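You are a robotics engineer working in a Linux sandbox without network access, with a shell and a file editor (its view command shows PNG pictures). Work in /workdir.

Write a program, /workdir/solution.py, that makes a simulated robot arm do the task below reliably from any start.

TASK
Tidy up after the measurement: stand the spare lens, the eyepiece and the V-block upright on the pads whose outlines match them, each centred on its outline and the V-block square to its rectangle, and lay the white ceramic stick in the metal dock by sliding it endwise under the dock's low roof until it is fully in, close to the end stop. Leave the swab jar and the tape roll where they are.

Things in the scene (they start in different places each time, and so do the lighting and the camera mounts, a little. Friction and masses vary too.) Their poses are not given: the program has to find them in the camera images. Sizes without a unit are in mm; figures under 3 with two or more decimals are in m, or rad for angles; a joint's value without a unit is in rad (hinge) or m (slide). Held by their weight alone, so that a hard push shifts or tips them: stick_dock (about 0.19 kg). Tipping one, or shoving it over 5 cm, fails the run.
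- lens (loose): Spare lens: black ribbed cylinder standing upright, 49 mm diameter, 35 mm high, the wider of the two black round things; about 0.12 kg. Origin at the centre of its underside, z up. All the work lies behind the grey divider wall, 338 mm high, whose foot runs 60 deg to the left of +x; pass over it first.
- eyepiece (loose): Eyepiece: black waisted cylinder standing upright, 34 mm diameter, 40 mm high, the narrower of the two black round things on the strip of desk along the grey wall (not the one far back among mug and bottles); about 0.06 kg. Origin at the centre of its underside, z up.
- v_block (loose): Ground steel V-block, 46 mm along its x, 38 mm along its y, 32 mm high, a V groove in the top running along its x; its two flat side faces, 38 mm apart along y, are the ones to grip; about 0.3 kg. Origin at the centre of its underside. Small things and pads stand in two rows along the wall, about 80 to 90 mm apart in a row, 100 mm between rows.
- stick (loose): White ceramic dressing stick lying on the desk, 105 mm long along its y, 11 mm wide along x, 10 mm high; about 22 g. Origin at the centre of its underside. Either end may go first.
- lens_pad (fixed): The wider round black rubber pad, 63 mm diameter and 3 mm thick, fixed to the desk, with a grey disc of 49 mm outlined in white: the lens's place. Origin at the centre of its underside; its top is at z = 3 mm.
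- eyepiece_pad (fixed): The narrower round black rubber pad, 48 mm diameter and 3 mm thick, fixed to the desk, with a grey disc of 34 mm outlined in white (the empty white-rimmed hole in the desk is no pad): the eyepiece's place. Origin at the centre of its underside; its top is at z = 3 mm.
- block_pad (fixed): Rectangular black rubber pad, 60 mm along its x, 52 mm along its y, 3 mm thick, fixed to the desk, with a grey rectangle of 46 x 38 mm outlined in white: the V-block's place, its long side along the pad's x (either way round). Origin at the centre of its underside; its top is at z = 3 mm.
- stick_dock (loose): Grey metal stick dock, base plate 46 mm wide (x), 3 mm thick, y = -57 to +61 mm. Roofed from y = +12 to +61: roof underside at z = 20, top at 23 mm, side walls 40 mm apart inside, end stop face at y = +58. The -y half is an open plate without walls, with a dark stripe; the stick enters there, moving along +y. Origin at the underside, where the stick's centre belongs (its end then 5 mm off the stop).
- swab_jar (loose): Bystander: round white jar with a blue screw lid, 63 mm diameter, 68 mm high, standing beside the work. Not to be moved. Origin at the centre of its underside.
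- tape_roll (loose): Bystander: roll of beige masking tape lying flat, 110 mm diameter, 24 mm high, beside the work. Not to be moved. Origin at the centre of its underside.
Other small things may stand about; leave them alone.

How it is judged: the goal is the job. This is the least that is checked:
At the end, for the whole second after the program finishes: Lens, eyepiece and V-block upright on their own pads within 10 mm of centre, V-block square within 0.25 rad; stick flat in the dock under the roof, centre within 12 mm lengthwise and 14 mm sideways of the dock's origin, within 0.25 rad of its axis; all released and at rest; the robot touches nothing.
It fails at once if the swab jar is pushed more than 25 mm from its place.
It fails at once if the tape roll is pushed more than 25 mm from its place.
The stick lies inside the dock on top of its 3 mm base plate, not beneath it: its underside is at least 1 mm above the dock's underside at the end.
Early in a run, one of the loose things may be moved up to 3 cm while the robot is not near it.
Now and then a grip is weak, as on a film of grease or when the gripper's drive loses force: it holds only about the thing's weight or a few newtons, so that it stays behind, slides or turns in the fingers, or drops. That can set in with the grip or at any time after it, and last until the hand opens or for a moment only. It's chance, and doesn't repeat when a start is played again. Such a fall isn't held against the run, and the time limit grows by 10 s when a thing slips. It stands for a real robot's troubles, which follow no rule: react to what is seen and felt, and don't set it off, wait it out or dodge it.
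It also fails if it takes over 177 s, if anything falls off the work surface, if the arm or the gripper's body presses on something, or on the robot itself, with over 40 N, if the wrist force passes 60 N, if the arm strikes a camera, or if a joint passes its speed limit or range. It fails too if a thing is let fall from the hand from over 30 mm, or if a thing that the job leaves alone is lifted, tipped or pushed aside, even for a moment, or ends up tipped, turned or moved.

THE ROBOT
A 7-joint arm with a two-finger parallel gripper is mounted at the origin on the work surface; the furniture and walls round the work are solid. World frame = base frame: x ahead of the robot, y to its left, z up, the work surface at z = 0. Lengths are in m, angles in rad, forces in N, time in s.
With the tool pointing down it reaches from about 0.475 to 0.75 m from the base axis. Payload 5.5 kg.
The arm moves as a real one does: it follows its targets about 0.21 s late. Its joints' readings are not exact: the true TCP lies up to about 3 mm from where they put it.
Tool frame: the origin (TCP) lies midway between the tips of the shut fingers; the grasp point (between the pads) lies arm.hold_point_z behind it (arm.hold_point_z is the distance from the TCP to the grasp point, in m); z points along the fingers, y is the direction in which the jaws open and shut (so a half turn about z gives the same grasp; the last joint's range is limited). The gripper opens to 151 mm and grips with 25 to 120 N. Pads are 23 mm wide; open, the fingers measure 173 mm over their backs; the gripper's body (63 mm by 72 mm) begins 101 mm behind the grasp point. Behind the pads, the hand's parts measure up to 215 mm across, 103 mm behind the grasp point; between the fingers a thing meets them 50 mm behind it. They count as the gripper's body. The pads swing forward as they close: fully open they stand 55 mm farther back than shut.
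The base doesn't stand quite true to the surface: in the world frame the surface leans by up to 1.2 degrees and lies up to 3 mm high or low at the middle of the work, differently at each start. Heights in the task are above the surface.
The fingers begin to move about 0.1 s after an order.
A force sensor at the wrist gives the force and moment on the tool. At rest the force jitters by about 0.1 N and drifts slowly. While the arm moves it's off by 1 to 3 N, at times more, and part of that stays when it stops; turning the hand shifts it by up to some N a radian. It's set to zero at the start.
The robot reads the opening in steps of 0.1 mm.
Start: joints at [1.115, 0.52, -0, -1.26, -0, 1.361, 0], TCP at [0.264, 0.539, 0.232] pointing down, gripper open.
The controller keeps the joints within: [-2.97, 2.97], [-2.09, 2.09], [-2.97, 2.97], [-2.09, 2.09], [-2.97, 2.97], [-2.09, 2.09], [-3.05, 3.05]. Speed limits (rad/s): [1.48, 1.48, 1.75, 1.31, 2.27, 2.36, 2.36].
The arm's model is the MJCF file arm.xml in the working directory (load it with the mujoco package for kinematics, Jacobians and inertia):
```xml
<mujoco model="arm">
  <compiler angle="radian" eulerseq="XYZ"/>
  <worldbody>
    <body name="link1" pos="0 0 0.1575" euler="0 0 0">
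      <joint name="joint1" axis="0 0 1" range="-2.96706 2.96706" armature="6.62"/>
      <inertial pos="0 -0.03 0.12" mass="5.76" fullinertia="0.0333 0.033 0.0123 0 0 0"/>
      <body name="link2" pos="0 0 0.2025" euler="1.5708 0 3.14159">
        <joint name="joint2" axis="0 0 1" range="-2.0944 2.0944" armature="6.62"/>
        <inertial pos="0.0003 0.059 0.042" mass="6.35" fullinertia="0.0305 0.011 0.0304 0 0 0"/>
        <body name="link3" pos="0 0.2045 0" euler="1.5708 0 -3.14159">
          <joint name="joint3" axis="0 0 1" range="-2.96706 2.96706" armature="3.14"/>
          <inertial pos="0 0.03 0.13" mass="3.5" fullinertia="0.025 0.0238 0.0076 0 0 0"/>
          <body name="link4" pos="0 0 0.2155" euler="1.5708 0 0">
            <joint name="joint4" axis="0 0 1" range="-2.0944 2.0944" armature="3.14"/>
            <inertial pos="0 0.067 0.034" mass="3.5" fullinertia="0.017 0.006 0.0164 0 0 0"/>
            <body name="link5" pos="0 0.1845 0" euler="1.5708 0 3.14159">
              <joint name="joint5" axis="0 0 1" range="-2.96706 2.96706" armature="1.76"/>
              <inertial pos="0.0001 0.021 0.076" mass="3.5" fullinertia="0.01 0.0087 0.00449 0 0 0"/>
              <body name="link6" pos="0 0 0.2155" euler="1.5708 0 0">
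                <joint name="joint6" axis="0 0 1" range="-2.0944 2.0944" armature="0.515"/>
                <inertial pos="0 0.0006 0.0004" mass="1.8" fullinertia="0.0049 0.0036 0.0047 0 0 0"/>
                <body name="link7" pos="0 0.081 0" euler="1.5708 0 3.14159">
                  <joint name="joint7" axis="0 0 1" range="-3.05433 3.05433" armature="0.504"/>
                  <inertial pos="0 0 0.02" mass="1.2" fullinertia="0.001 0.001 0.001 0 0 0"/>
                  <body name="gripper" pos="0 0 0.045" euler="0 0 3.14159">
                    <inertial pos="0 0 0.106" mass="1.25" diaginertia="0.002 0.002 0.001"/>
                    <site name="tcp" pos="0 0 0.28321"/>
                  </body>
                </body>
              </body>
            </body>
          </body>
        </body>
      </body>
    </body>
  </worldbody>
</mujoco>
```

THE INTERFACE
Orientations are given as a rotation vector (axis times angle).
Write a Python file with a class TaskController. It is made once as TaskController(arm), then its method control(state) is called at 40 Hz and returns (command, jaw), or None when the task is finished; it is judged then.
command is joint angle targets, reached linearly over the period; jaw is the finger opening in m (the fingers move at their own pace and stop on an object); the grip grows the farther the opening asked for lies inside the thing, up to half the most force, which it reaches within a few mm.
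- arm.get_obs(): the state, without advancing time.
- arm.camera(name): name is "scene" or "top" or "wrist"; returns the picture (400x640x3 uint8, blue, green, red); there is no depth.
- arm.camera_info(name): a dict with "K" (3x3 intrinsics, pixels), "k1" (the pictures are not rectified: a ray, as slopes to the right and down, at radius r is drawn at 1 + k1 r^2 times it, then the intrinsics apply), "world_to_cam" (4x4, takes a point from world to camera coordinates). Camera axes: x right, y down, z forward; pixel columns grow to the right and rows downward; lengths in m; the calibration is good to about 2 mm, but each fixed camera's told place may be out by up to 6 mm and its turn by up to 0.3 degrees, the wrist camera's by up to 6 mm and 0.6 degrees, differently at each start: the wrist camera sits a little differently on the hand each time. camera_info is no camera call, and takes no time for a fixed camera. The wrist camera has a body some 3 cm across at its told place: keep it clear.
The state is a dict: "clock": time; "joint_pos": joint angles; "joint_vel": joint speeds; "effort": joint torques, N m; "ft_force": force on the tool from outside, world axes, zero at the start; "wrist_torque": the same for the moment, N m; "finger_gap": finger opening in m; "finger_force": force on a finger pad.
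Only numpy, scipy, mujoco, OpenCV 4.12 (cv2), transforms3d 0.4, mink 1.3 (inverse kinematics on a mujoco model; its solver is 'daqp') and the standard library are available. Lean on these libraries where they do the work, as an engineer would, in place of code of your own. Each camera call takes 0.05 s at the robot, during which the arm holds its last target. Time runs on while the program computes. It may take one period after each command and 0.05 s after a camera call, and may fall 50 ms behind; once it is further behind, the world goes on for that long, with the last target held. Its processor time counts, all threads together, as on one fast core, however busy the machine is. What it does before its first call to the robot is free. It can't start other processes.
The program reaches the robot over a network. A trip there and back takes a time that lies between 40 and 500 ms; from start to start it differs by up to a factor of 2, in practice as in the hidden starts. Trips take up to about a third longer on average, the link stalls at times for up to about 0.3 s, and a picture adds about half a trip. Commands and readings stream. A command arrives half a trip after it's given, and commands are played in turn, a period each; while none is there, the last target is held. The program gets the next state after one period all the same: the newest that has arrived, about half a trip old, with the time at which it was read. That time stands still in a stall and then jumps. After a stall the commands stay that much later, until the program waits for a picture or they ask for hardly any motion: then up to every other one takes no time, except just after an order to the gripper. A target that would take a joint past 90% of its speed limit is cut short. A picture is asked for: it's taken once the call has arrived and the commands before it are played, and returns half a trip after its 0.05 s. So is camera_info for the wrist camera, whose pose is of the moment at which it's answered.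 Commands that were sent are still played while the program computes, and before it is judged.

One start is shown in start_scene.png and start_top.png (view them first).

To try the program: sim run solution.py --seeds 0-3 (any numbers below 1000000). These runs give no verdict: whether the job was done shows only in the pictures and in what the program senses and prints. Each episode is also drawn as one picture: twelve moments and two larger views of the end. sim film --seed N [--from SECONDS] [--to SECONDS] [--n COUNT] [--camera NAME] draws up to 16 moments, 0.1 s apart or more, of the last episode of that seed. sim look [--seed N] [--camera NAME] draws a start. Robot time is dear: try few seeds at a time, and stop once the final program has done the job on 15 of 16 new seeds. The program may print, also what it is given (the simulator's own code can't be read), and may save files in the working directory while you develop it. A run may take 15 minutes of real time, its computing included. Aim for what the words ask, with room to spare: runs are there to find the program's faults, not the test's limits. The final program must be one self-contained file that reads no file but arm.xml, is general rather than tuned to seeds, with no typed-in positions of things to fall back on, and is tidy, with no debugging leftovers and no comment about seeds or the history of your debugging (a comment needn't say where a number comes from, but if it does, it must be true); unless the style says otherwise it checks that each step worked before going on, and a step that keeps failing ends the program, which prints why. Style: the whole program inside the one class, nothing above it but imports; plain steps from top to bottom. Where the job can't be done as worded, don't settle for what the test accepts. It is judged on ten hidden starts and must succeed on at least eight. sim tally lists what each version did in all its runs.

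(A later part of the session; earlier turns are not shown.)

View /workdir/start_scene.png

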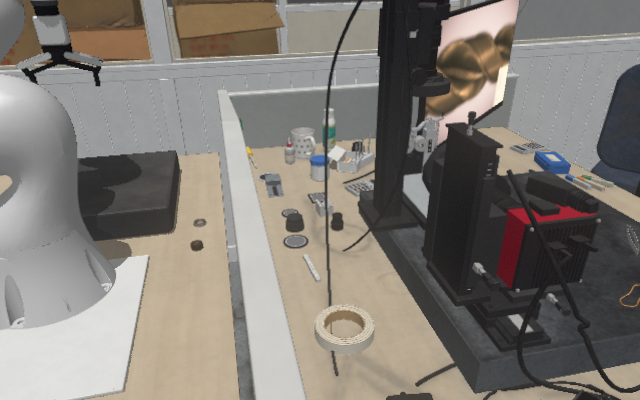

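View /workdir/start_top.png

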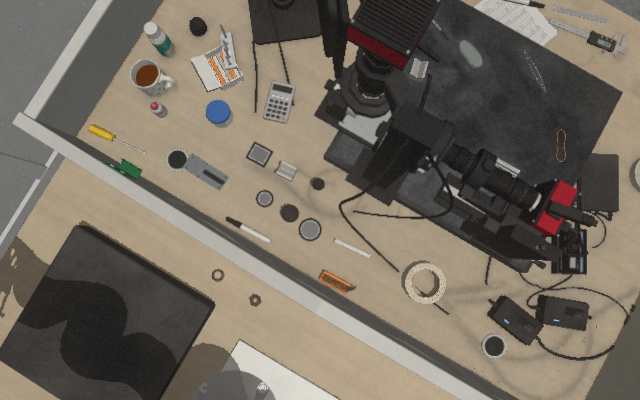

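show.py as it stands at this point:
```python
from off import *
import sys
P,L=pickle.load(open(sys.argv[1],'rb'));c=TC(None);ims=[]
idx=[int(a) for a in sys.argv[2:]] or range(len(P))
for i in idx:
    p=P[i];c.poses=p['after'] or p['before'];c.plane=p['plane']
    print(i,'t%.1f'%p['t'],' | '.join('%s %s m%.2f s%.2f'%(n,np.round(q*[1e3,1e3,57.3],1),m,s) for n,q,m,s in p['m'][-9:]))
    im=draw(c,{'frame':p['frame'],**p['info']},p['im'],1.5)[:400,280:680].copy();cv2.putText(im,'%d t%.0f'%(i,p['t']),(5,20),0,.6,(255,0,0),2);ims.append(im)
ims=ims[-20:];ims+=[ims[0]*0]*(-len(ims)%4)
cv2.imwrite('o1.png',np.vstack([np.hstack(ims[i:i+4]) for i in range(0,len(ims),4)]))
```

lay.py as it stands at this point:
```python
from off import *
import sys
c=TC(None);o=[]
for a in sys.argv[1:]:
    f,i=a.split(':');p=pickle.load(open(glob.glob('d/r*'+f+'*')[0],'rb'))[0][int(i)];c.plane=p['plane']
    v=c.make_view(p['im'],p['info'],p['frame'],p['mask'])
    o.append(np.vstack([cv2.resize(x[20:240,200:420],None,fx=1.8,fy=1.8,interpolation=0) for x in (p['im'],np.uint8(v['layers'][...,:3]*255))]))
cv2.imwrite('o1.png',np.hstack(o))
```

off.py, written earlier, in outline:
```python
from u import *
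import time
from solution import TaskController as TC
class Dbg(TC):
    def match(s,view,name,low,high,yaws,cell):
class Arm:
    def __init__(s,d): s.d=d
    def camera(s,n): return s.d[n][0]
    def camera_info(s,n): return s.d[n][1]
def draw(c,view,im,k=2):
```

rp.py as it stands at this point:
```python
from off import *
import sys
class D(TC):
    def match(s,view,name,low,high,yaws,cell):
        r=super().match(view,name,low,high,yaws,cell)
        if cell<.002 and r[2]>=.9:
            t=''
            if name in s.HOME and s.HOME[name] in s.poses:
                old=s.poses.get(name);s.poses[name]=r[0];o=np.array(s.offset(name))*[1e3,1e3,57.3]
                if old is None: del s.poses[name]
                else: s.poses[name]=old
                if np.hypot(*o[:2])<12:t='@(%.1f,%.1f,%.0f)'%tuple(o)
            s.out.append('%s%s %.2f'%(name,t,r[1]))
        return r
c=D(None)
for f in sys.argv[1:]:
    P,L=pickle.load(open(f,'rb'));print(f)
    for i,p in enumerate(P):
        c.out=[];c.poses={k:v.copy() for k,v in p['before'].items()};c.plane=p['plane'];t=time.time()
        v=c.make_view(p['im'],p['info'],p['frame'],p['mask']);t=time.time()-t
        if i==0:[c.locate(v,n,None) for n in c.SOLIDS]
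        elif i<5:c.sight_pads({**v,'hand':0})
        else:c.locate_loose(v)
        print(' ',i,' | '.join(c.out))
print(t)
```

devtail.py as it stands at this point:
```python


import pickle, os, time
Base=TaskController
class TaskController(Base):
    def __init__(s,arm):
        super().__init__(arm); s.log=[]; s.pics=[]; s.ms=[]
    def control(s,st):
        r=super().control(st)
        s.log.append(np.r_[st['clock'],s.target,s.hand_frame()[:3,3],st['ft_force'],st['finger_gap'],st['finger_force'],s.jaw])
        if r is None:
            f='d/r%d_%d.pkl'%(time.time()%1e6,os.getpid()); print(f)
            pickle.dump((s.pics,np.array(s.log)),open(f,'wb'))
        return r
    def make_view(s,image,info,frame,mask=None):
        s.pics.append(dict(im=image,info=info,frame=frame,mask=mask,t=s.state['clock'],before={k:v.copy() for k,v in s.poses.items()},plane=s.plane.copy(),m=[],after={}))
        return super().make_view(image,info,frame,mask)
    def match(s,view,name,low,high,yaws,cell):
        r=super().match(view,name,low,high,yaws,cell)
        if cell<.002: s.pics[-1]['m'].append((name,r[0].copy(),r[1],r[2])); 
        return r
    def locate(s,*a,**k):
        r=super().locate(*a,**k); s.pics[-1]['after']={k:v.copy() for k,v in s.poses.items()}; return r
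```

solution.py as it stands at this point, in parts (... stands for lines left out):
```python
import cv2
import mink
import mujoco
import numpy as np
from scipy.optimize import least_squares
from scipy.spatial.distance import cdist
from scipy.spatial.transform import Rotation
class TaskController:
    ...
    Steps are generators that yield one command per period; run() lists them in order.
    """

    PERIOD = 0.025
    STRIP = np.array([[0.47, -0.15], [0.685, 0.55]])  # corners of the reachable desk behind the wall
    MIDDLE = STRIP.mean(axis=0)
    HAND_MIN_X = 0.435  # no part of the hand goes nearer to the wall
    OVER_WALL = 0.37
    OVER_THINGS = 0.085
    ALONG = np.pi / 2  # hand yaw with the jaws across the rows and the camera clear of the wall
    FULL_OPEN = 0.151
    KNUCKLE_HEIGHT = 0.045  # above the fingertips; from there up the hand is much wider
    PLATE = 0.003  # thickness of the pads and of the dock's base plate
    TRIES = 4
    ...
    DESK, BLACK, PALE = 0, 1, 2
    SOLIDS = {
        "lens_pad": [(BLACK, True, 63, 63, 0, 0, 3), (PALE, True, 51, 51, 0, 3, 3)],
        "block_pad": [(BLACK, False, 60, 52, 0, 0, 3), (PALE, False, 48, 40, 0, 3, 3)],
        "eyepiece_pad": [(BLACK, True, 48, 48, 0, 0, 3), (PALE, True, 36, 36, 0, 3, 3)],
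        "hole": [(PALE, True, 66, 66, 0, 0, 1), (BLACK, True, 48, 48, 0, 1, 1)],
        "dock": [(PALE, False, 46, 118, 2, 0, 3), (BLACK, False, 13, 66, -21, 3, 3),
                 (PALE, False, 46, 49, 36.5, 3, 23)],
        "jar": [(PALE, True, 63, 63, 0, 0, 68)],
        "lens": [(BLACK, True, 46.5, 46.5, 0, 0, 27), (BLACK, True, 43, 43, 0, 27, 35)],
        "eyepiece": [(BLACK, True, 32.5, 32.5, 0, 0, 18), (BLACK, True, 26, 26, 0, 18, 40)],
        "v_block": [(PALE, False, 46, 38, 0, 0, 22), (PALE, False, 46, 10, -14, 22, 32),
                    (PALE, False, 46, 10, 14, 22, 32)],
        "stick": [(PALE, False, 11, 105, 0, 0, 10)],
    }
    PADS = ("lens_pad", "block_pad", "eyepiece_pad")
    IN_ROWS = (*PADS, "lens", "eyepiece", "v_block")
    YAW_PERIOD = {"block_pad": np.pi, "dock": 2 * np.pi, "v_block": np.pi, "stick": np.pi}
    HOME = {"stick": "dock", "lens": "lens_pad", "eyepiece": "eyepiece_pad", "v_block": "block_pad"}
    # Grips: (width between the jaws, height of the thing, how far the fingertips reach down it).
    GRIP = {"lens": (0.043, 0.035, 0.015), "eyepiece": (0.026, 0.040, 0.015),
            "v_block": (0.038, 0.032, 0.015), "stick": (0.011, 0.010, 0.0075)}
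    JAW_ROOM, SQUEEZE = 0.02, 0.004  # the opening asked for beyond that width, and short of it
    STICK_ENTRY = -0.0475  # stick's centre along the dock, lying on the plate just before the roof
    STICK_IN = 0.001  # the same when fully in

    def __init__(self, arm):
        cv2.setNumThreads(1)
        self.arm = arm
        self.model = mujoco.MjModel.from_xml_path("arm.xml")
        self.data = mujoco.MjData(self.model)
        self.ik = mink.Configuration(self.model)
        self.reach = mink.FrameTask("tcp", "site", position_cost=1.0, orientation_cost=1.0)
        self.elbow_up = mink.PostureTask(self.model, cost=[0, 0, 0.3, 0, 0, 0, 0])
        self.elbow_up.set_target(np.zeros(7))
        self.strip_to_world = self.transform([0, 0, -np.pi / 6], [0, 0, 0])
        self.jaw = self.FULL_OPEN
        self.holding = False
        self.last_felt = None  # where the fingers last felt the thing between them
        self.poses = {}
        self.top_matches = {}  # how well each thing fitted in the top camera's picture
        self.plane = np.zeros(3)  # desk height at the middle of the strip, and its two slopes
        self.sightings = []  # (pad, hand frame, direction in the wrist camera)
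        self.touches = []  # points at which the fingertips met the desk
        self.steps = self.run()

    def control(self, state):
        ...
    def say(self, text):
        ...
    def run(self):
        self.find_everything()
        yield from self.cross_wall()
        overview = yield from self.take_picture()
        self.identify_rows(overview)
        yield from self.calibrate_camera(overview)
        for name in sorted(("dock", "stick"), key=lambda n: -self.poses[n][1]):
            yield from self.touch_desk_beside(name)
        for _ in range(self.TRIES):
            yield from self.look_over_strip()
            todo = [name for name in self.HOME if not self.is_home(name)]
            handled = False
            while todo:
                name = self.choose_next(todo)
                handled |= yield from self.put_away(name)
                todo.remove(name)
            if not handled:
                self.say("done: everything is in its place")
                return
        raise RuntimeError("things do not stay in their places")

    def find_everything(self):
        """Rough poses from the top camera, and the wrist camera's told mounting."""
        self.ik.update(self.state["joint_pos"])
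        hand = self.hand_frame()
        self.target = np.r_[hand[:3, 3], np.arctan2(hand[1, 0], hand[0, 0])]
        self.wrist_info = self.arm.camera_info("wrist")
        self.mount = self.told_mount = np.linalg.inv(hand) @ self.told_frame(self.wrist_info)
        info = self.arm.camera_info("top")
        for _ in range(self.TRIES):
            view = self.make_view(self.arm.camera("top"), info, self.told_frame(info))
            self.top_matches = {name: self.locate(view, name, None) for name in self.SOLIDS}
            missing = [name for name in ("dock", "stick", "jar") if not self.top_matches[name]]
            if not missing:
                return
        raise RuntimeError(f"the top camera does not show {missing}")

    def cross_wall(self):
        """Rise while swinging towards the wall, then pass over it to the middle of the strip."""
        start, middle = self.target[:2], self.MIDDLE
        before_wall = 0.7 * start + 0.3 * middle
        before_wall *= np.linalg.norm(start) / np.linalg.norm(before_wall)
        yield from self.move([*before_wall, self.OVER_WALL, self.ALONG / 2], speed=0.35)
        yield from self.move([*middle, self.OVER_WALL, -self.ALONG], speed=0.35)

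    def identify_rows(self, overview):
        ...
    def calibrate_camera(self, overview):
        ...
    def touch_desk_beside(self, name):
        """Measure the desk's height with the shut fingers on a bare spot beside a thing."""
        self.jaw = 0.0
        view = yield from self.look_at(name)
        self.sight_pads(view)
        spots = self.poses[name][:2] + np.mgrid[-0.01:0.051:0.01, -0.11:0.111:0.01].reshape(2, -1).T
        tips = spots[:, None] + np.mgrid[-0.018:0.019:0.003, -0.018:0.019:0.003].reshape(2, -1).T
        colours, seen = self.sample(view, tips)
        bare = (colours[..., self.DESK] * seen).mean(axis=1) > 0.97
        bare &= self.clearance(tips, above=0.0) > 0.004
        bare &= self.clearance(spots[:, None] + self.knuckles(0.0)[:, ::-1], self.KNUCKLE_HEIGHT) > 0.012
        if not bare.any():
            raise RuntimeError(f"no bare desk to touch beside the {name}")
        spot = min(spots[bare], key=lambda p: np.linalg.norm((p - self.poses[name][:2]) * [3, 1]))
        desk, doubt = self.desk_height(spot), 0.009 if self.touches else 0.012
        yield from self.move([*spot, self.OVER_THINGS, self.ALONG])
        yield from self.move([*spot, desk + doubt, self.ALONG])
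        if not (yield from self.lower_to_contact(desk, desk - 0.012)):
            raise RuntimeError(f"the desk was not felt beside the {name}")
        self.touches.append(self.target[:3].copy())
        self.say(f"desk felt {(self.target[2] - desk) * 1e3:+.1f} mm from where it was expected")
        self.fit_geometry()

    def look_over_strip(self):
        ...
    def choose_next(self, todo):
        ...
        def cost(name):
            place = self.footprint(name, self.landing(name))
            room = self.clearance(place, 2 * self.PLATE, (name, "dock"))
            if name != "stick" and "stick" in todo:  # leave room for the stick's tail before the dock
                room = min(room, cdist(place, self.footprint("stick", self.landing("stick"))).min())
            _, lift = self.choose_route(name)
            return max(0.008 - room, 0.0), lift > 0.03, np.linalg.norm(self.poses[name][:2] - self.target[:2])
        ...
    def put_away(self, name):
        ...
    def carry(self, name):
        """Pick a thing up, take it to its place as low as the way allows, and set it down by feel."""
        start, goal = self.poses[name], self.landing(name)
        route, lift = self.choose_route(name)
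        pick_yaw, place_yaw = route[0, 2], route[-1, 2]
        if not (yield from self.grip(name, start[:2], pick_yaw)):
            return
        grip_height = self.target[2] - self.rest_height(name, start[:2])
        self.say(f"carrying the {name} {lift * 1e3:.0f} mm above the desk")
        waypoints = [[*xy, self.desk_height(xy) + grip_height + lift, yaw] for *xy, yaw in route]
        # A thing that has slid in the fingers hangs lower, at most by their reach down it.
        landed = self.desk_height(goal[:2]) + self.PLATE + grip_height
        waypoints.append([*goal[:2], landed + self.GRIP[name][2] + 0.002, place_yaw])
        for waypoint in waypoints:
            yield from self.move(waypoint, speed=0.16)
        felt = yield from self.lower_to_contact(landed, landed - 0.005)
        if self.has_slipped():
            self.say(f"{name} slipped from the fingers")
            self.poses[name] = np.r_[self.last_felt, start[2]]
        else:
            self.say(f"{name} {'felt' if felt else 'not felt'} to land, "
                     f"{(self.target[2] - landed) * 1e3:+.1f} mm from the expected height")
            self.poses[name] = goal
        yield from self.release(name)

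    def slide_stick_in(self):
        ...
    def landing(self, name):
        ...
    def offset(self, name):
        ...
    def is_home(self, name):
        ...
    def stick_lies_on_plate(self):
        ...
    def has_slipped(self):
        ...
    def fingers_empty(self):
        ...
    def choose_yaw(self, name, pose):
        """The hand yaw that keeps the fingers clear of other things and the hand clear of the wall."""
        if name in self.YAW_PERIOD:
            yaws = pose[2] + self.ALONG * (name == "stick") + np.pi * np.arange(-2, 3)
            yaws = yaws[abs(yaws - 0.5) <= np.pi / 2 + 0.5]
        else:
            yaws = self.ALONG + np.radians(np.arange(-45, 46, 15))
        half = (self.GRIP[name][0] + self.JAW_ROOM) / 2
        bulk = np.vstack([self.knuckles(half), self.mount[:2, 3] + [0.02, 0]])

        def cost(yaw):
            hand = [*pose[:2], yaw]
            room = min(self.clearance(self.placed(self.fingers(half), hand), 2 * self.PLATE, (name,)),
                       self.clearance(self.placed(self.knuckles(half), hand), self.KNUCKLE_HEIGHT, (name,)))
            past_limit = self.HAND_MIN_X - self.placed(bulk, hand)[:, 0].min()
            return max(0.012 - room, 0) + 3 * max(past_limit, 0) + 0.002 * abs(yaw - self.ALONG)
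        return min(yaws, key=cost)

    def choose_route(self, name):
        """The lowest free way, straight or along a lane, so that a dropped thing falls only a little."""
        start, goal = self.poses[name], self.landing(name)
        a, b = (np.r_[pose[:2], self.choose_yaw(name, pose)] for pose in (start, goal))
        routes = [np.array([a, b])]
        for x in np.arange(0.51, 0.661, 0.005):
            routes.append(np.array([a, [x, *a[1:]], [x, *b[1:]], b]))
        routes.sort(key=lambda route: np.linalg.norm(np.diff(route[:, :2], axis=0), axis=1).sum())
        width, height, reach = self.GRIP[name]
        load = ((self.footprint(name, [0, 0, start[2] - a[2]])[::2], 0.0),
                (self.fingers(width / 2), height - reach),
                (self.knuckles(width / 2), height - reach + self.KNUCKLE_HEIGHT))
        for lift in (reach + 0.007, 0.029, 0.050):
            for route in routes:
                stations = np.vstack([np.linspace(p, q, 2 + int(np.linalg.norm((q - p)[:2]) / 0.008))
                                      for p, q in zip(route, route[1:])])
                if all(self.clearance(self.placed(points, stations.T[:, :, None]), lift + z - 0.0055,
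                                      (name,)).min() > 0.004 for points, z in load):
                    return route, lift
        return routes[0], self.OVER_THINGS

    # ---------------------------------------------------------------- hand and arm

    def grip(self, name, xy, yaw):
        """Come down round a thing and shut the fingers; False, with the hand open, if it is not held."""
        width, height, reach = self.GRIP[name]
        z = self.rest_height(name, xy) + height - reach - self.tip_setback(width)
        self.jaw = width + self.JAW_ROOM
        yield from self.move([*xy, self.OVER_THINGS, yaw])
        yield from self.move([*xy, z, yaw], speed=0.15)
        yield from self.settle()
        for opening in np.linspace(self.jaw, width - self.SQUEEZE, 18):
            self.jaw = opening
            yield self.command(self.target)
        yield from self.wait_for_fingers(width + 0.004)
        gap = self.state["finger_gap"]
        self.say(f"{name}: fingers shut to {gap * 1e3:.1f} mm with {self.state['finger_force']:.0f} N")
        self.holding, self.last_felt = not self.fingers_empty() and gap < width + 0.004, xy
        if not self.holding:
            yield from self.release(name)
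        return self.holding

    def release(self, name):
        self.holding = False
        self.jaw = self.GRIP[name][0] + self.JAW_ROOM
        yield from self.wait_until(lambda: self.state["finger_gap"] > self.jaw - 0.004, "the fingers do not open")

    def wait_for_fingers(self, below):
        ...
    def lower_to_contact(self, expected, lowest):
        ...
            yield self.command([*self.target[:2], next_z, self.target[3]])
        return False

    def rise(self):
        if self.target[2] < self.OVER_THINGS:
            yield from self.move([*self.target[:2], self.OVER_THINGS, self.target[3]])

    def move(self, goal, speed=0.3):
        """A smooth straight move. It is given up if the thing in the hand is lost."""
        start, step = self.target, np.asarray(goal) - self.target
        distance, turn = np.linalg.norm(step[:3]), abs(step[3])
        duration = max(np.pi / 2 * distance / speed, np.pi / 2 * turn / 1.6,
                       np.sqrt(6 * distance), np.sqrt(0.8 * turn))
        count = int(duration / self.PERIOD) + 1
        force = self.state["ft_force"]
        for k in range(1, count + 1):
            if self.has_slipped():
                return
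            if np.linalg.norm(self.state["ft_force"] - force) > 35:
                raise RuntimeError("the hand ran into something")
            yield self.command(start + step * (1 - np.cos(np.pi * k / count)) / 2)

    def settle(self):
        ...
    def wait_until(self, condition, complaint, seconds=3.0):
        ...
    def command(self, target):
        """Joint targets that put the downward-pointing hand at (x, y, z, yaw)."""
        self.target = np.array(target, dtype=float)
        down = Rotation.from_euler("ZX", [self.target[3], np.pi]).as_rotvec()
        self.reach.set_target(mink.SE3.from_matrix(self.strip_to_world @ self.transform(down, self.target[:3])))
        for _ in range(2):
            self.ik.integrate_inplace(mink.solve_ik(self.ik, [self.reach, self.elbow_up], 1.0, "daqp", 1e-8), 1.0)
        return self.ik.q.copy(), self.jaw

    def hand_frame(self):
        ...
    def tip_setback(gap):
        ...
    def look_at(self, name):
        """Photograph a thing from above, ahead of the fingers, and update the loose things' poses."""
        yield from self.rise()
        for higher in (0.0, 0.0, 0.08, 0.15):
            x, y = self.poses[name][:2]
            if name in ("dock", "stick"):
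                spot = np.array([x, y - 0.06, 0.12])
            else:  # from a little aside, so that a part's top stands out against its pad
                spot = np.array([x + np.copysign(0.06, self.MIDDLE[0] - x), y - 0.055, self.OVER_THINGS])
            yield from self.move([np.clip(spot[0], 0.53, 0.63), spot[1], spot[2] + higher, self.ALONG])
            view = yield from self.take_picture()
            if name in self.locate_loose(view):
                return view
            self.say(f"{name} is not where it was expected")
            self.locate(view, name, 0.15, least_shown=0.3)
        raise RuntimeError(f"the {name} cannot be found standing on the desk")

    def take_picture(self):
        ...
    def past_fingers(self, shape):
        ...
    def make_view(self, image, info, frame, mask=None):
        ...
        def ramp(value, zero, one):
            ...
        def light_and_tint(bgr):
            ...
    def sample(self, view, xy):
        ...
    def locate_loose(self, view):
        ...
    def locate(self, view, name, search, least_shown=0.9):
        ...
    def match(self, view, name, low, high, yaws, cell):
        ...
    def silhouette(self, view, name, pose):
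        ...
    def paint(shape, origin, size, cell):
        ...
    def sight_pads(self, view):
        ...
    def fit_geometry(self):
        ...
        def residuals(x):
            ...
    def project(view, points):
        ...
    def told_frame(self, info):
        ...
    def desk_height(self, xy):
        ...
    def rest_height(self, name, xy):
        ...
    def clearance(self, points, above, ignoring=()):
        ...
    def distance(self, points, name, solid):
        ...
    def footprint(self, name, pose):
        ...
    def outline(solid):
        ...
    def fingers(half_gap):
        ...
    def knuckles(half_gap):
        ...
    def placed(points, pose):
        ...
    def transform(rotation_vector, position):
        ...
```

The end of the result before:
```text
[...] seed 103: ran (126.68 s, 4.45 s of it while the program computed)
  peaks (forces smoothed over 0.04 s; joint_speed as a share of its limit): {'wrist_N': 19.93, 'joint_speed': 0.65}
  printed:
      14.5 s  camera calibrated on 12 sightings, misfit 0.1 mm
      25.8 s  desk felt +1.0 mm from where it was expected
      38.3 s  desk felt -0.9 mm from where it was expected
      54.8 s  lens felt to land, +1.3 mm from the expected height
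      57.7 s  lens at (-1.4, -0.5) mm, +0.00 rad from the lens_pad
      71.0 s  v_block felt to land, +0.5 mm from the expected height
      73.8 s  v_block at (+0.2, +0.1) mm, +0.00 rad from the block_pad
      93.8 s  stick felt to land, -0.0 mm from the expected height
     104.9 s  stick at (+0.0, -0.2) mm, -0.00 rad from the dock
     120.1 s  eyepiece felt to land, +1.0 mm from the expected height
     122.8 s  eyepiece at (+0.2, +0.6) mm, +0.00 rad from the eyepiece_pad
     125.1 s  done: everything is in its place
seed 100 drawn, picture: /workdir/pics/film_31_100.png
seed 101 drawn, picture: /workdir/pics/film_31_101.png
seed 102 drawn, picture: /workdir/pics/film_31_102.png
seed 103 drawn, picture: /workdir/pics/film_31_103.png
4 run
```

```bash
cd /workdir; sed -n 1,24p f1.log; sim film --seed 100 --from 76 --to 118 --n 16 --camera wrist
```

```text
seed 100: ran (163.08 s, 4.89 s of it while the program computed)
  peaks (forces smoothed over 0.04 s; joint_speed as a share of its limit): {'wrist_N': 19.3, 'joint_speed': 0.65}
  printed:
      16.3 s  camera calibrated on 12 sightings, misfit 0.1 mm
      30.7 s  desk felt -0.3 mm from where it was expected
      44.0 s  desk felt +0.8 mm from where it was expected
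      53.7 s  lens: fingers shut to 40.4 mm with 47 N
      53.7 s  carrying the lens 22 mm above the desk
      63.7 s  lens felt to land, +1.1 mm from the expected height
      66.9 s  lens at (-2.3, -0.4) mm, +0.00 rad from the lens_pad
      77.1 s  stick: fingers shut to 10.4 mm with 3 N
      77.1 s  carrying the stick 14 mm above the desk
      88.8 s  stick felt to land, -2.1 mm from the expected height
      95.9 s  stick: fingers shut to 10.6 mm with 1 N
     105.1 s  stick: fingers shut to 7.8 mm with 30 N
     113.8 s  stick: fingers shut to 8.0 mm with 30 N
     118.2 s  stick at (-0.0, -0.1) mm, +0.03 rad from the dock
     124.1 s  v_block: fingers shut to 35.6 mm with 54 N
     124.1 s  carrying the v_block 22 mm above the desk
     136.3 s  v_block felt to land, +0.2 mm from the expected height
     139.6 s  v_block at (+0.8, +0.6) mm, -0.00 rad from the block_pad
     145.2 s  eyepiece: fingers shut to 23.9 mm with 60 N
     145.2 s  carrying the eyepiece 22 mm above the desk
     155.6 s  eyepiece felt to land, +0.5 mm from the expected height
picture: /workdir/pics/part_2_100.png
```

View /workdir/pics/part_2_100.png

```bash
cd /workdir; sim film --seed 100 --from 95 --to 114 --n 16 --camera wrist
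```

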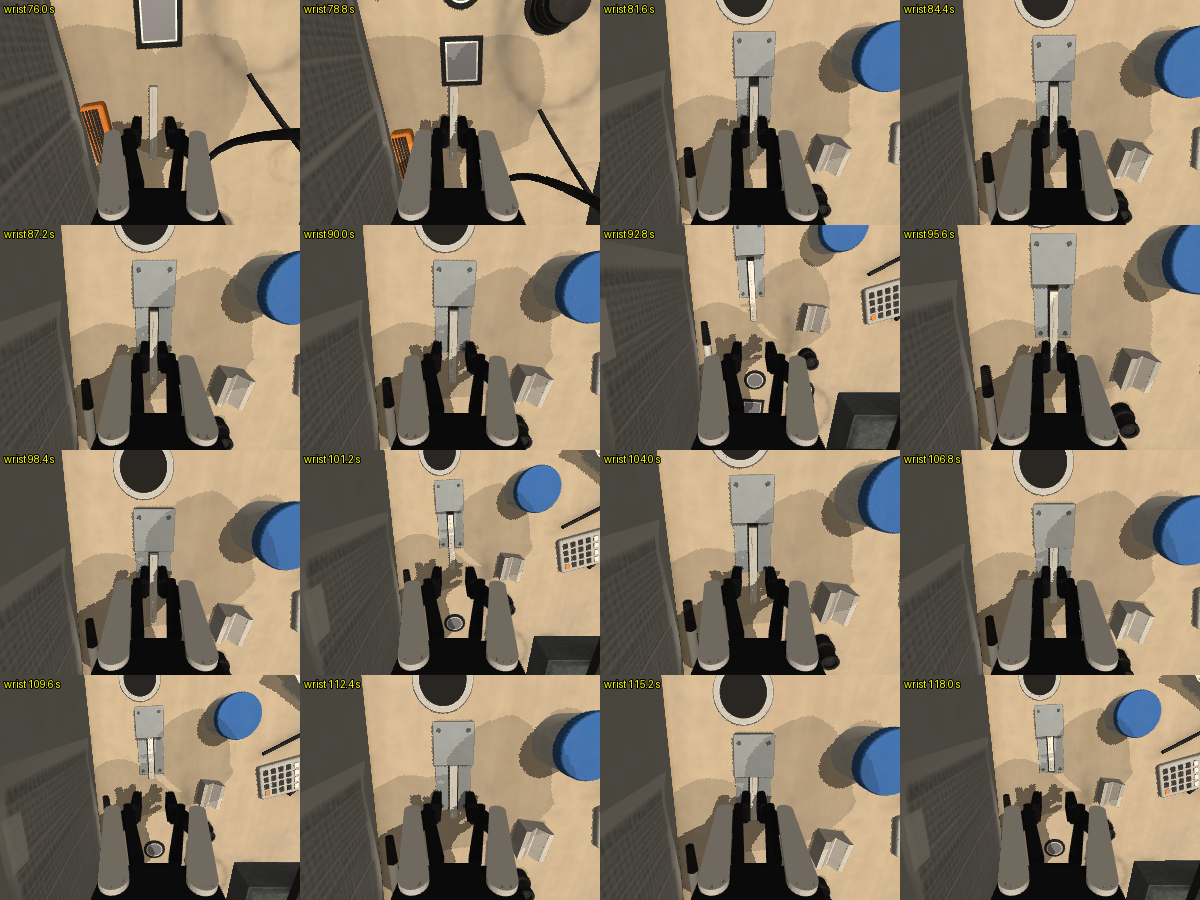

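```text
picture: /workdir/pics/part_3_100.png
```

```bash
cd /workdir; python - <<'E'
s=open('solution.py').read()
def rep(a,b):
    global s
    assert s.count(a)==1,a
    s=s.replace(a,b)
a=s.index('        for opening in np.linspace');b=s.index('    def release')
s=s[:a]+'''        for _ in range(self.TRIES):
            for opening in np.linspace(self.jaw, width - self.SQUEEZE, 18):
                self.jaw = opening
                yield self.command(self.target)
            yield from self.wait_for_fingers(width + 0.004)
            gap, force = self.state["finger_gap"], self.state["finger_force"]
            self.say(f"{name}: fingers shut to {gap * 1e3:.1f} mm with {force:.0f} N")
            between_fingers = not self.fingers_empty() and gap < width + 0.004
            if between_fingers and force > self.FIRM:
                self.holding, self.last_felt = True, xy
                return True
            yield from self.release(name)
            if not between_fingers:
                break
        return False

'''+s[b:]
rep('False, with the hand open, if it is not held.','False, with the hand open, if it is not held firmly.')
rep('''    STICK_ENTRY =''','''    FIRM = 20.0  # least finger force with which a thing is lifted
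    STICK_ENTRY =''')
rep('''            if name in ("dock", "stick"):
''','''            if name == "stick" and self.stick_lies_on_plate():  # its tail shows even if it stayed behind
                spot = np.array([x, y - 0.085, 0.15])
            elif name in ("dock", "stick"):
''')
open('solution.py','w').write(s)
E
awk 'length>120' solution.py; cat > brief.sh <<'E'
grep -v -E "carrying the (lens|eyepiece|v_block) 22|stick 14 mm|drawn|printed|calibrated on 12|land, \+[01]\.|lens: .* 4[5-9] N|eyepiece: .* 6[01] N|v_block: .* 5[3-5] N|stick: .* (29|3[01]) N" | sed 's/(forces.*limit)//'
E
sim run solution.py --seeds 200-203 | tee g1.log | sh brief.sh
```

```text
seed 200: stopped at 64.98 s: the arm or the gripper's body pressed on something with over 40 N (arm wrist1 on column_camera_c12) (64.98 s, 3.45 s of it while the program computed)
  peaks : {'wrist_N': 17.1, 'joint_speed': 0.65}
      26.6 s  desk felt +4.1 mm from where it was expected
      39.1 s  desk felt +1.3 mm from where it was expected
      58.7 s  lens felt to land, -1.2 mm from the expected height
      61.8 s  lens at (+1.0, -0.8) mm, +0.00 rad from the lens_pad
seed 201: ran (51.24 s, 3.7 s of it while the program computed)
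  peaks : {'wrist_N': 17.11, 'joint_speed': 0.65}
      26.5 s  desk felt +2.8 mm from where it was expected
      39.0 s  desk felt +0.2 mm from where it was expected
      45.0 s  lens is not where it was expected
      45.5 s  lens is not where it was expected
      47.6 s  lens is not where it was expected
      49.7 s  lens is not where it was expected
      49.7 s  stopped: the lens cannot be found standing on the desk
seed 202: ran (139.46 s, 4.67 s of it while the program computed)
  peaks : {'wrist_N': 23.16, 'joint_speed': 0.64}
      29.3 s  desk felt +0.8 mm from where it was expected
      42.5 s  desk felt +0.4 mm from where it was expected
      65.0 s  v_block at (-0.9, -1.3) mm, +0.00 rad from the block_pad
      82.6 s  eyepiece at (+0.2, +1.5) mm, +0.00 rad from the eyepiece_pad
     117.1 s  stick at (-1.3, +2.9) mm, +0.00 rad from the dock
     135.3 s  lens at (-2.8, +0.3) mm, +0.00 rad from the lens_pad
     137.7 s  done: everything is in its place
seed 203: ran (140.12 s, 5.19 s of it while the program computed)
  peaks : {'wrist_N': 19.24, 'joint_speed': 0.65}
      27.9 s  desk felt +3.7 mm from where it was expected
      40.7 s  desk felt +1.4 mm from where it was expected
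      50.2 s  carrying the eyepiece 50 mm above the desk
      64.6 s  eyepiece at (-0.4, +0.8) mm, +0.00 rad from the eyepiece_pad
      83.6 s  lens at (-1.1, -0.2) mm, +0.00 rad from the lens_pad
     101.6 s  v_block at (-0.1, +0.0) mm, +0.00 rad from the block_pad
     123.0 s  stick felt to land, -0.2 mm from the expected height
     136.0 s  stick at (-0.4, -1.3) mm, +0.02 rad from the dock
     138.4 s  done: everything is in its place
4 run
```

```bash
cd /workdir; tail -5 g1.log; cat solution.py devtail.py | sed 's/        if r is None:/        if st["clock"]>56: r=None\n        if r is None:/' > dev7.py; sim run dev7.py --seeds 201 | tee l7 | tail -3;  python show.py $(grep -o 'd/r.*pkl' l7) 0 1 7 8 9 10 11 | cut -c1-700
```

View /workdir/o1.png

```bash
cd /workdir; cp $(grep -o '/workdir/pics/film.*_200.png' g1.log) f200.png
```

View /workdir/f200.png

```text
seed 200 drawn, picture: /workdir/pics/film_35_200.png
seed 201 drawn, picture: /workdir/pics/film_35_201.png
seed 202 drawn, picture: /workdir/pics/film_35_202.png
seed 203 drawn, picture: /workdir/pics/film_35_203.png
4 run
    d/r227990_2976.pkl
seed 201 drawn, picture: /workdir/pics/film_36_201.png
1 run
0 t0.0 block_pad [527.6  63.2 -89.9] m0.79 s1.00 | eyepiece_pad [635.8 214.4   0. ] m0.75 s1.00 | hole [507.1 494.9   0. ] m0.89 s1.00 | dock [527.6 400.1  -0.3] m0.91 s1.00 | jar [671.1 440.2   0. ] m0.78 s1.00 | lens [536.  227.4   0. ] m0.86 s1.00 | eyepiece [635.5 312.1   0. ] m0.79 s1.00 | v_block [641.  127.3 -88.6] m0.89 s1.00 | stick [528.4 -54.    1.7] m0.83 s1.00
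1 t6.8 lens_pad [523.5 146.    0. ] m0.88 s1.00 | block_pad [525.5  64.  -90. ] m0.85 s1.00 | eyepiece_pad [634.4 214.    0. ] m0.83 s1.00 | lens [535.9 227.6   0. ] m0.90 s1.00 | eyepiece [634.8 312.2   0. ] m0.85 s1.00 | v_block [617.3 123.6 -88.9] m0.91 s1.00
7 t42.5 dock [528.8 398.4  -0.4] m0.93 s0.31 | lens [537.8 228.4   0. ] m0.93 s1.00 | eyepiece [636.4 309.5   0. ] m0.91 s1.00 | v_block [619.1 121.9 -88.8] m0.77 s1.00 | stick [527.2 -57.    0.9] m0.78 s0.29
8 t45.0 lens [540.2 227.    0. ] m0.34 s1.00 | eyepiece [637.7 309.3   0. ] m0.93 s0.97 | v_block [619.9 121.9 -88.2] m0.76 s0.61 | lens [540.3 227.1   0. ] m0.34 s1.00
9 t45.5 lens [540.2 227.    0. ] m0.34 s1.00 | eyepiece [637.7 309.4   0. ] m0.93 s0.96 | v_block [619.9 121.9 -88.2] m0.76 s0.61 | lens [540.3 227.1   0. ] m0.33 s1.00
10 t47.6 lens [539.7 227.3   0. ] m0.28 s1.00 | eyepiece [637.1 309.3   0. ] m0.87 s1.00 | v_block [619.3 121.9 -88.9] m0.79 s0.93 | lens [539.6 227.3   0. ] m0.28 s1.00
11 t49.7 lens [539.3 227.4   0. ] m0.28 s1.00 | eyepiece [636.6 309.5   0. ] m0.84 s1.00 | v_block [618.9 121.8 -88.9] m0.82 s1.00 | lens [539.4 227.3   0. ] m0.28 s1.00
```

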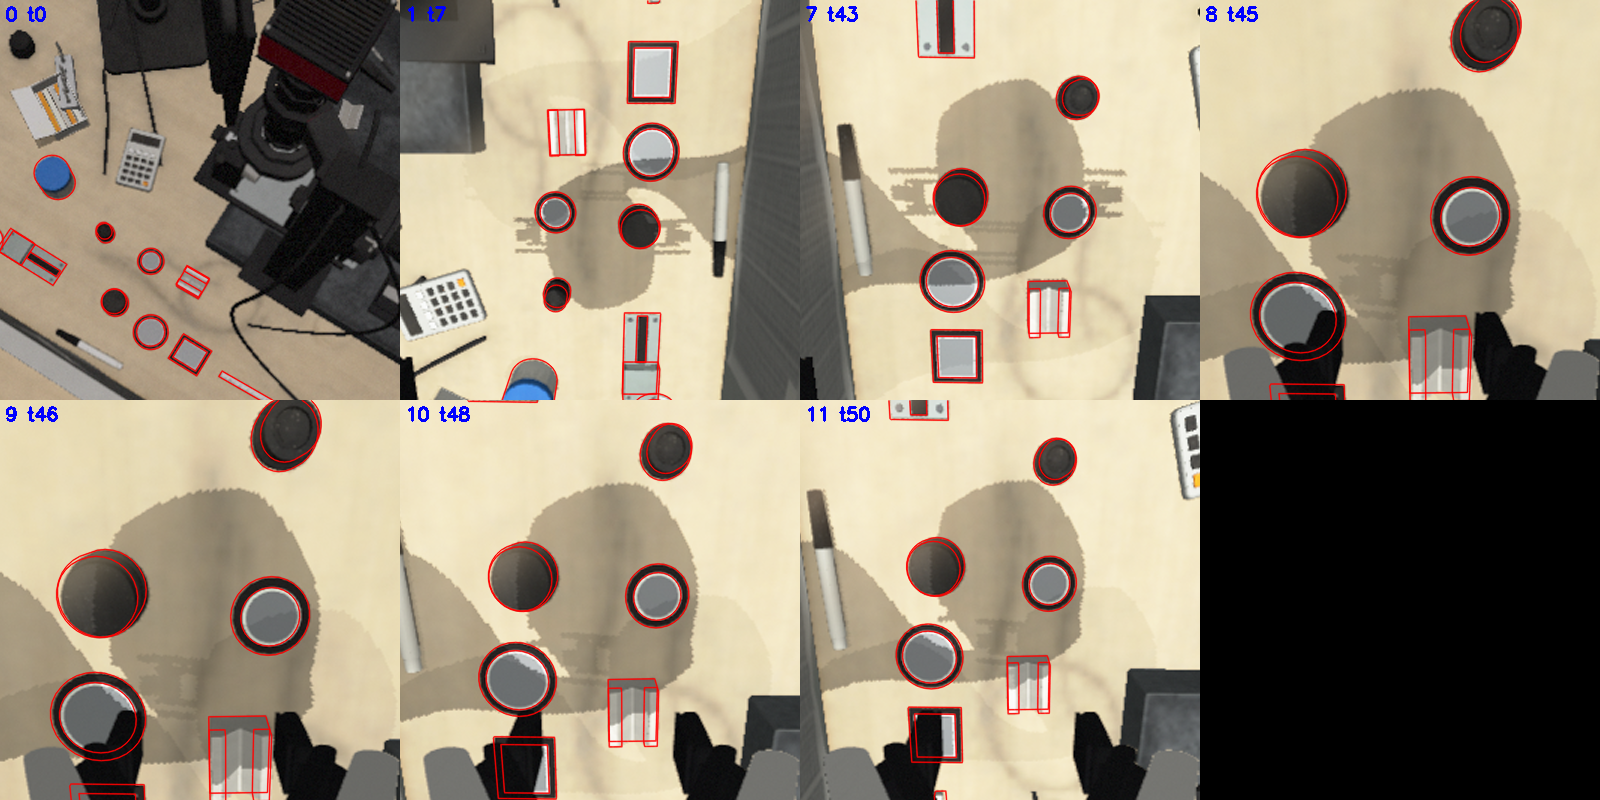

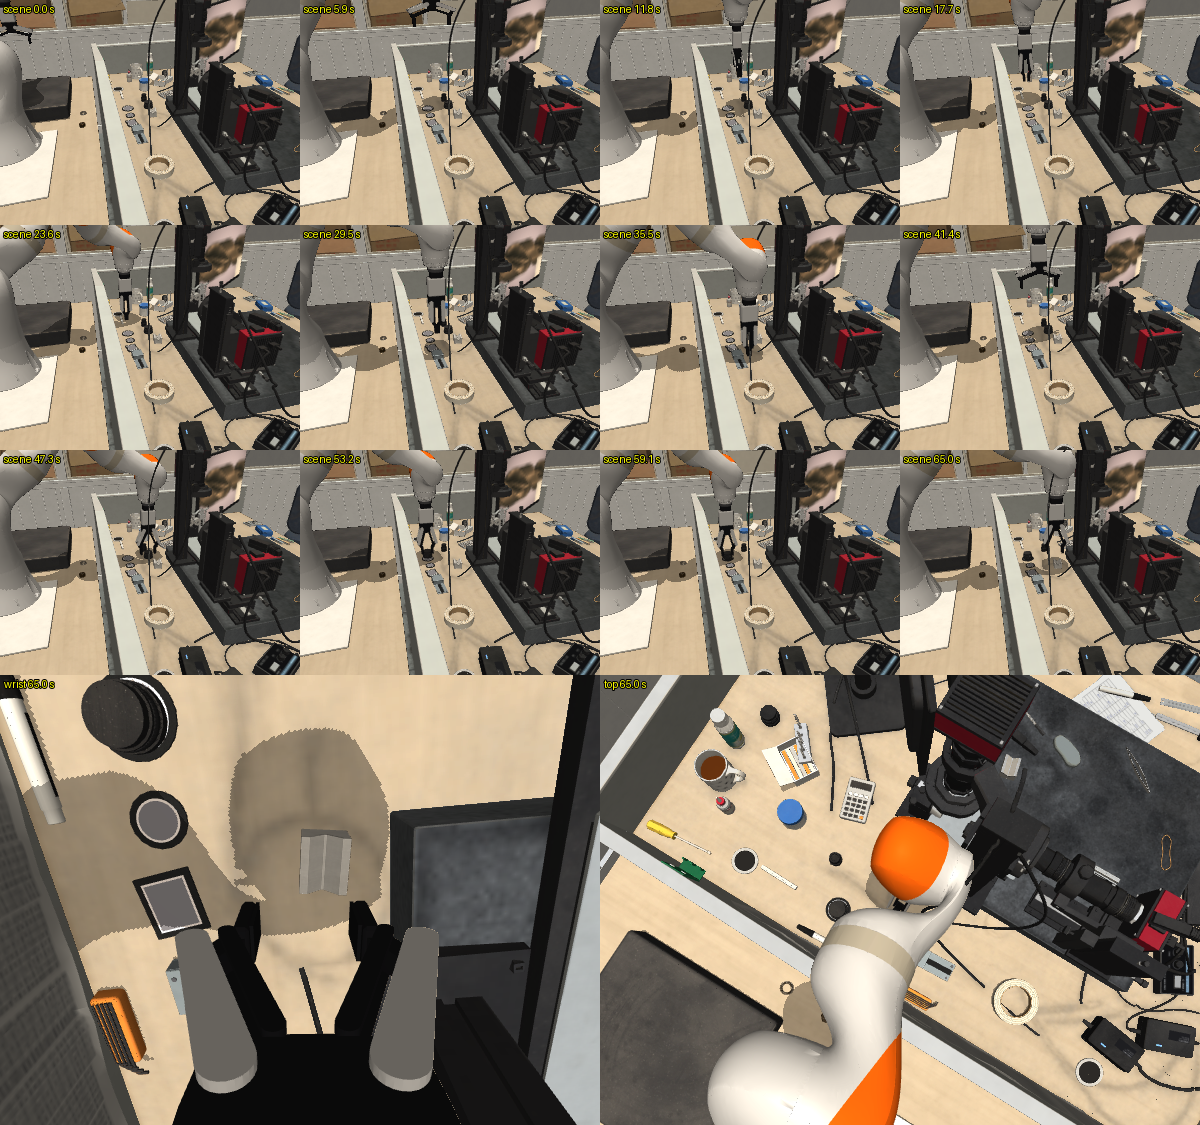

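```bash
cd /workdir; python - <<'E'
s=open('solution.py').read()
def rep(a,b):
    global s
    assert s.count(a)==1,a
    s=s.replace(a,b)
rep('''    OVER_WALL =''','''    COLUMN = np.array([[0.72, -0.045], [0.85, 0.035]])  # corners of the measuring machine's column
    WRIST_ROOM = 0.135  # distance that the middle of the arm's wrist keeps from the column
    WRIST_BACK = 0.41  # from the TCP to the middle of the wrist
    LEANS = np.linspace(0.0, 0.25, 6)
    VIEW_X = (0.53, 0.585)  # the hand's range across the strip when it looks: clear of wall and column
    OVER_WALL =''')
rep('''        self.holding = False
        self.last_felt''','''        self.lean = 0.0  # the hand's tilt about the jaws' axis, the wrist towards the camera's side
        self.holding = False
        self.last_felt''')
# touch spots
rep('np.mgrid[-0.01:0.051:0.01, -0.11:0.111:0.01]','np.mgrid[-0.05:0.051:0.005, -0.11:0.111:0.01]')
rep('''        spot = min(spots[bare], key=lambda p: np.linalg.norm((p - self.poses[name][:2]) * [3, 1]))
''','''        cramped = np.maximum(self.VIEW_X[0] - spots[:, 0], 0) + self.wrist_intrusion(spots, self.ALONG, 0.0)
        cost = np.linalg.norm((spots - self.poses[name][:2]) * [3, 1], axis=1) + 20 * cramped
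        spot = spots[bare][cost[bare].argmin()]
''')
rep('_, lift = self.choose_route(name)','_, lift, _ = self.choose_route(name)')
rep('''        route, lift = self.choose_route(name)
''','''        route, lift, lean = self.choose_route(name)
''')
rep('self.grip(name, start[:2], pick_yaw))','self.grip(name, start[:2], pick_yaw, lean))')
rep('''clear of other things and the hand clear of the wall."""''','''clear of other things and the arm clear of the furniture."""''')
rep('''            return max(0.012 - room, 0) + 3 * max(past_limit, 0) + 0.002 * abs(yaw - self.ALONG)
''','''            cramped = max(past_limit, 0) + self.wrist_intrusion(pose[:2], yaw, self.LEANS).min()
            return max(0.012 - room, 0) + 3 * cramped + 0.002 * abs(yaw - self.ALONG)
''')
rep('''        """The lowest free way, straight or along a lane, so that a dropped thing falls only a little."""
''','''        """The lowest free way, straight or along a lane, so that a dropped thing falls only a little.

        Returns its waypoints, its height, and the lean that the hand keeps from grip to release.
        """
''')
rep('''        routes = [np.array([a, b])]
''','''        leans = self.LEANS[:1] if name == "stick" else self.LEANS  # the stick is too low for tilted fingers
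        intrusions = np.maximum(*(self.wrist_intrusion(end[:2], end[2], leans) for end in (a, b)))
        lean = leans[intrusions.argmin()]
        routes = [np.array([a, b])]
''')
rep('''                if all(self.clearance(self.placed(points, stations''','''                if self.wrist_intrusion(stations[:, :2], stations[:, 2], lean).max() > intrusions.min() + 0.002:
                    continue
                if all(self.clearance(self.placed(points, stations''')
rep('''                    return route, lift
        return routes[0], self.OVER_THINGS
''','''                    return route, lift, lean
        return routes[0], self.OVER_THINGS, lean

    def wrist_intrusion(self, xy, yaw, lean):
        """By how much the arm's wrist would be nearer to the column than it should."""
        wrist = xy + self.WRIST_BACK * np.stack([np.sin(lean) * np.cos(yaw), np.sin(lean) * np.sin(yaw)], axis=-1)
        return np.maximum(self.WRIST_ROOM - np.linalg.norm(wrist - np.clip(wrist, *self.COLUMN), axis=-1), 0)
''')
rep('def grip(self, name, xy, yaw):','def grip(self, name, xy, yaw, lean=0.0):')
rep('yield from self.move([*xy, self.OVER_THINGS, yaw])','yield from self.move([*xy, self.OVER_THINGS, yaw], lean=lean)')
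rep('def move(self, goal, speed=0.3):','def move(self, goal, speed=0.3, lean=None):')
rep('''        distance, turn = np.linalg.norm(step[:3]), abs(step[3])
''','''        start_lean, lean_step = self.lean, 0.0 if lean is None else lean - self.lean
        distance, turn = np.linalg.norm(step[:3]) + self.WRIST_BACK * abs(lean_step), abs(step[3])
''')
rep('''            yield self.command(start + step * (1 - np.cos(np.pi * k / count)) / 2)
''','''            progress = (1 - np.cos(np.pi * k / count)) / 2
            self.lean = start_lean + lean_step * progress
            yield self.command(start + step * progress)
''')
rep('Rotation.from_euler("ZX", [self.target[3], np.pi])','Rotation.from_euler("ZYX", [self.target[3], self.lean, np.pi])')
rep('at (x, y, z, yaw)."""','at (x, y, z, yaw), with its present lean."""')
a=s.index('        for higher in (0.0');b=s.index('            view = yield from self.take_picture()\n            if name in')
s=s[:a]+'''        for attempt, higher in enumerate((0.0, 0.0, 0.08, 0.15)):
            x, y = self.poses[name][:2]
            if name == "stick" and self.stick_lies_on_plate():  # its tail shows even if it stayed behind
                y, z = y - 0.085, 0.15
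            elif name in ("dock", "stick"):
                y, z = y - 0.06, 0.12
            else:  # from aside, where a part's top stands out against its pad; from elsewhere if it glints there
                x, y, z = self.VIEW_X[1 - attempt % 2], y - 0.055, self.OVER_THINGS
            yield from self.move([np.clip(x, *self.VIEW_X), y, z + higher, self.ALONG], lean=0.0)
'''+s[b:]
open('solution.py','w').write(s)
E
awk 'length>120' solution.py; python lay.py 2976:8 2976:10 2976:7 2976:1
cat > a15.py <<'E'
from off import *
P,_=pickle.load(open('d/r227990_2976.pkl','rb'));c=TC(None);c.poses=dict(P[7]['after']);c.mount=np.eye(4);c.mount[0,3]=.098
for xy in ((.64,.12),(.67,.118),(.665,.09),(.64,.085),(.56,.07),(.65,.21)):
    c.poses['v_block']=np.array([*xy,1.4]);t=time.time();r=c.choose_route('v_block');print(xy,r[0].round(3).tolist(),r[1:],c.wrist_intrusion(np.array(xy),r[0][0,2],r[2]),round(time.time()-t,2))
print(c.choose_route('stick'))
E
python a15.py
```

View /workdir/o1.png

```text
(0.64, 0.12) [[0.64, 0.12, 1.4], [0.528, 0.062, 1.566]] (0.022, np.float64(0.1)) 0.0 0.0
(0.67, 0.118) [[0.67, 0.118, 1.4], [0.528, 0.062, 1.566]] (0.022, np.float64(0.15000000000000002)) 0.0 0.0
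(0.665, 0.09) [[0.665, 0.09, 1.4], [0.528, 0.062, 1.566]] (0.022, np.float64(0.2)) 0.0 0.0
(0.64, 0.085) [[0.64, 0.085, 1.4], [0.528, 0.062, 1.566]] (0.022, np.float64(0.2)) 0.0 0.0
(0.56, 0.07) [[0.56, 0.07, 1.4], [0.528, 0.062, 1.566]] (0.022, np.float64(0.0)) 0.0 0.0
(0.65, 0.21) [[0.65, 0.21, 1.4], [0.528, 0.062, 1.566]] (0.022, np.float64(0.0)) 0.0 0.0
(array([[ 0.5311, -0.0566,  1.6   ],
       [ 0.585 , -0.0566,  1.6   ],
       [ 0.585 ,  0.3506,  1.5579],
       [ 0.528 ,  0.3506,  1.5579]]), 0.014499999999999999, np.float64(0.0))
```

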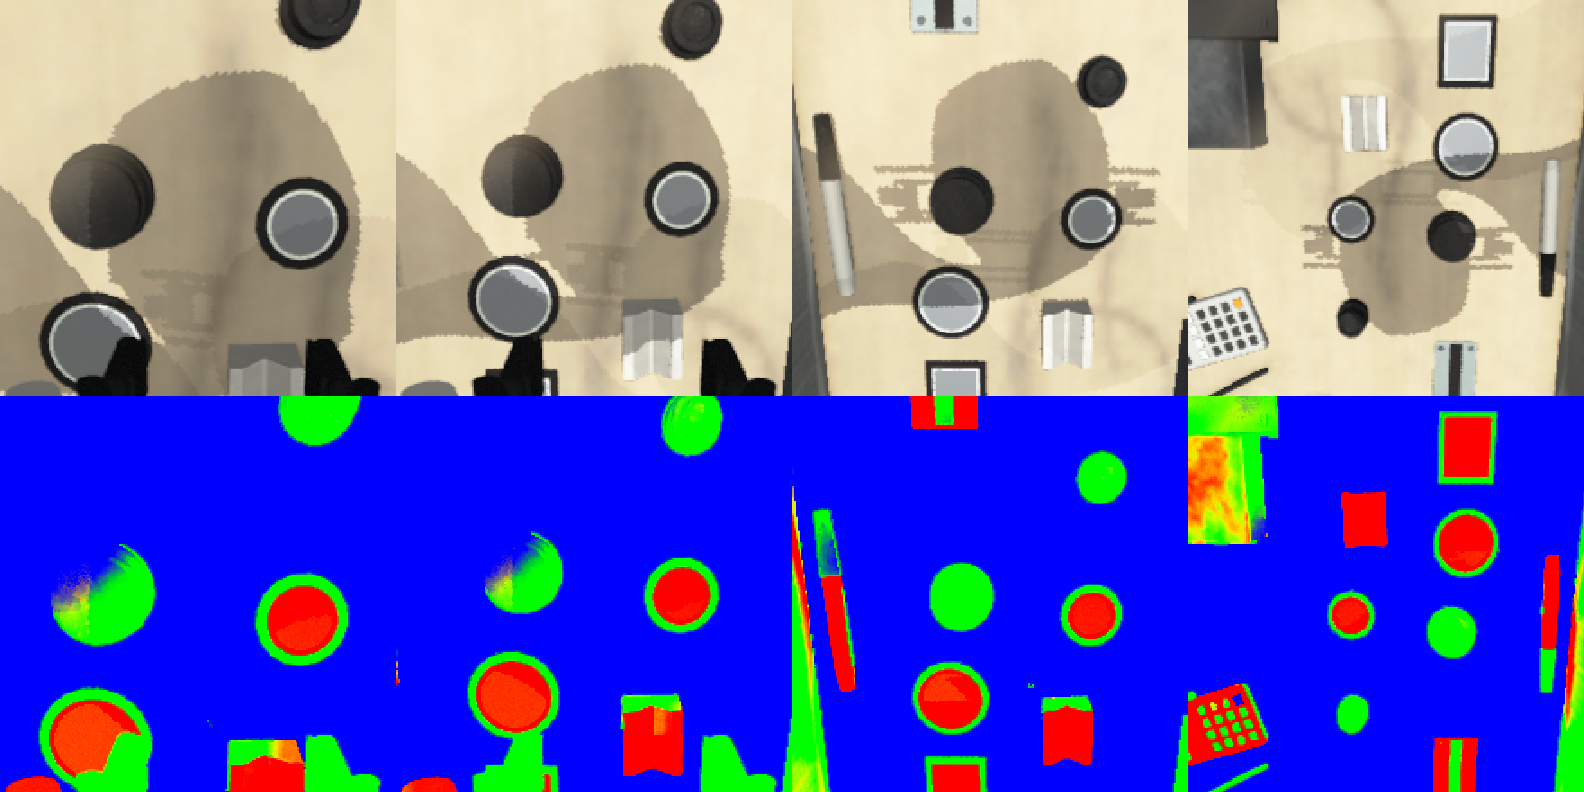

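```bash
cd /workdir; sed -i 's/from elsewhere if it glints there/from elsewhere if it is unclear there/; s/WRIST_ROOM = 0.135/WRIST_ROOM = 0.128/' solution.py
for k in "35 11" "17 7" "11 5"; do set -- $k; sed -E -i "s/np.float32\(1\)\), np.ones\(\([0-9]+, [0-9]+\)/np.float32(1)), np.ones(($1, $1)/; s/\(nearest_black < 1\), \([0-9]+, [0-9]+\)/(nearest_black < 1), ($2, $2)/" solution.py; echo == $k; python rp.py d/r227990* | grep -E "^  (8|10) "; python rp.py d/r224962* d/r226[2-8]* d/r2273* > rp.out; for n in lens eyepiece v_block stick dock _pad; do echo $n $(grep -o -E "$n(@[^ ]*)? -?[0-9.]+" rp.out | awk '{print $2}' | sort -n | head -5); done; grep -o -E "lens@[^ ]*" rp.out| awk -F'[(,]' '{print sqrt($2*$2+$3*$3)}' | sort -n | tail -4 | xargs; done
```

```text
== 35 11
  8 lens 0.34 | eyepiece 0.93
  10 lens 0.28 | eyepiece 0.87 | v_block 0.79
lens 0.76 0.76 0.78 0.78 0.80
eyepiece 0.74 0.78 0.79 0.81 0.81
v_block 0.16 0.42 0.60 0.61 0.67
stick 0.71 0.72 0.72 0.74 0.74
dock 0.84 0.89 0.89 0.91 0.91
_pad 0.49 0.59 0.59 0.63 0.64
3.19061 3.20156 3.20156 4.04969
== 17 7
  8 lens 0.57 | eyepiece 0.93
  10 lens 0.45 | eyepiece 0.89 | v_block 0.84
lens 0.84 0.85 0.85 0.86 0.86
eyepiece 0.64 0.75 0.78 0.79 0.80
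v_block 0.16 0.42 0.60 0.61 0.68
stick 0.71 0.74 0.74 0.74 0.74
dock 0.86 0.90 0.91 0.91 0.91
_pad 0.38 0.58 0.58 0.61 0.62
3.20156 3.32866 3.42053 4.04969
== 11 5
  8 lens 0.62 | eyepiece 0.93
  10 lens 0.49 | eyepiece 0.90 | v_block 0.88
lens 0.75 0.77 0.88 0.88 0.88
eyepiece 0.38 0.66 0.67 0.78 0.78
v_block 0.16 0.42 0.58 0.60 0.65
stick 0.72 0.74 0.74 0.74 0.75
dock 0.87 0.90 0.91 0.91 0.91
_pad 0.30 0.40 0.54 0.54 0.58
3.20156 3.27567 3.42053 4.04969
```

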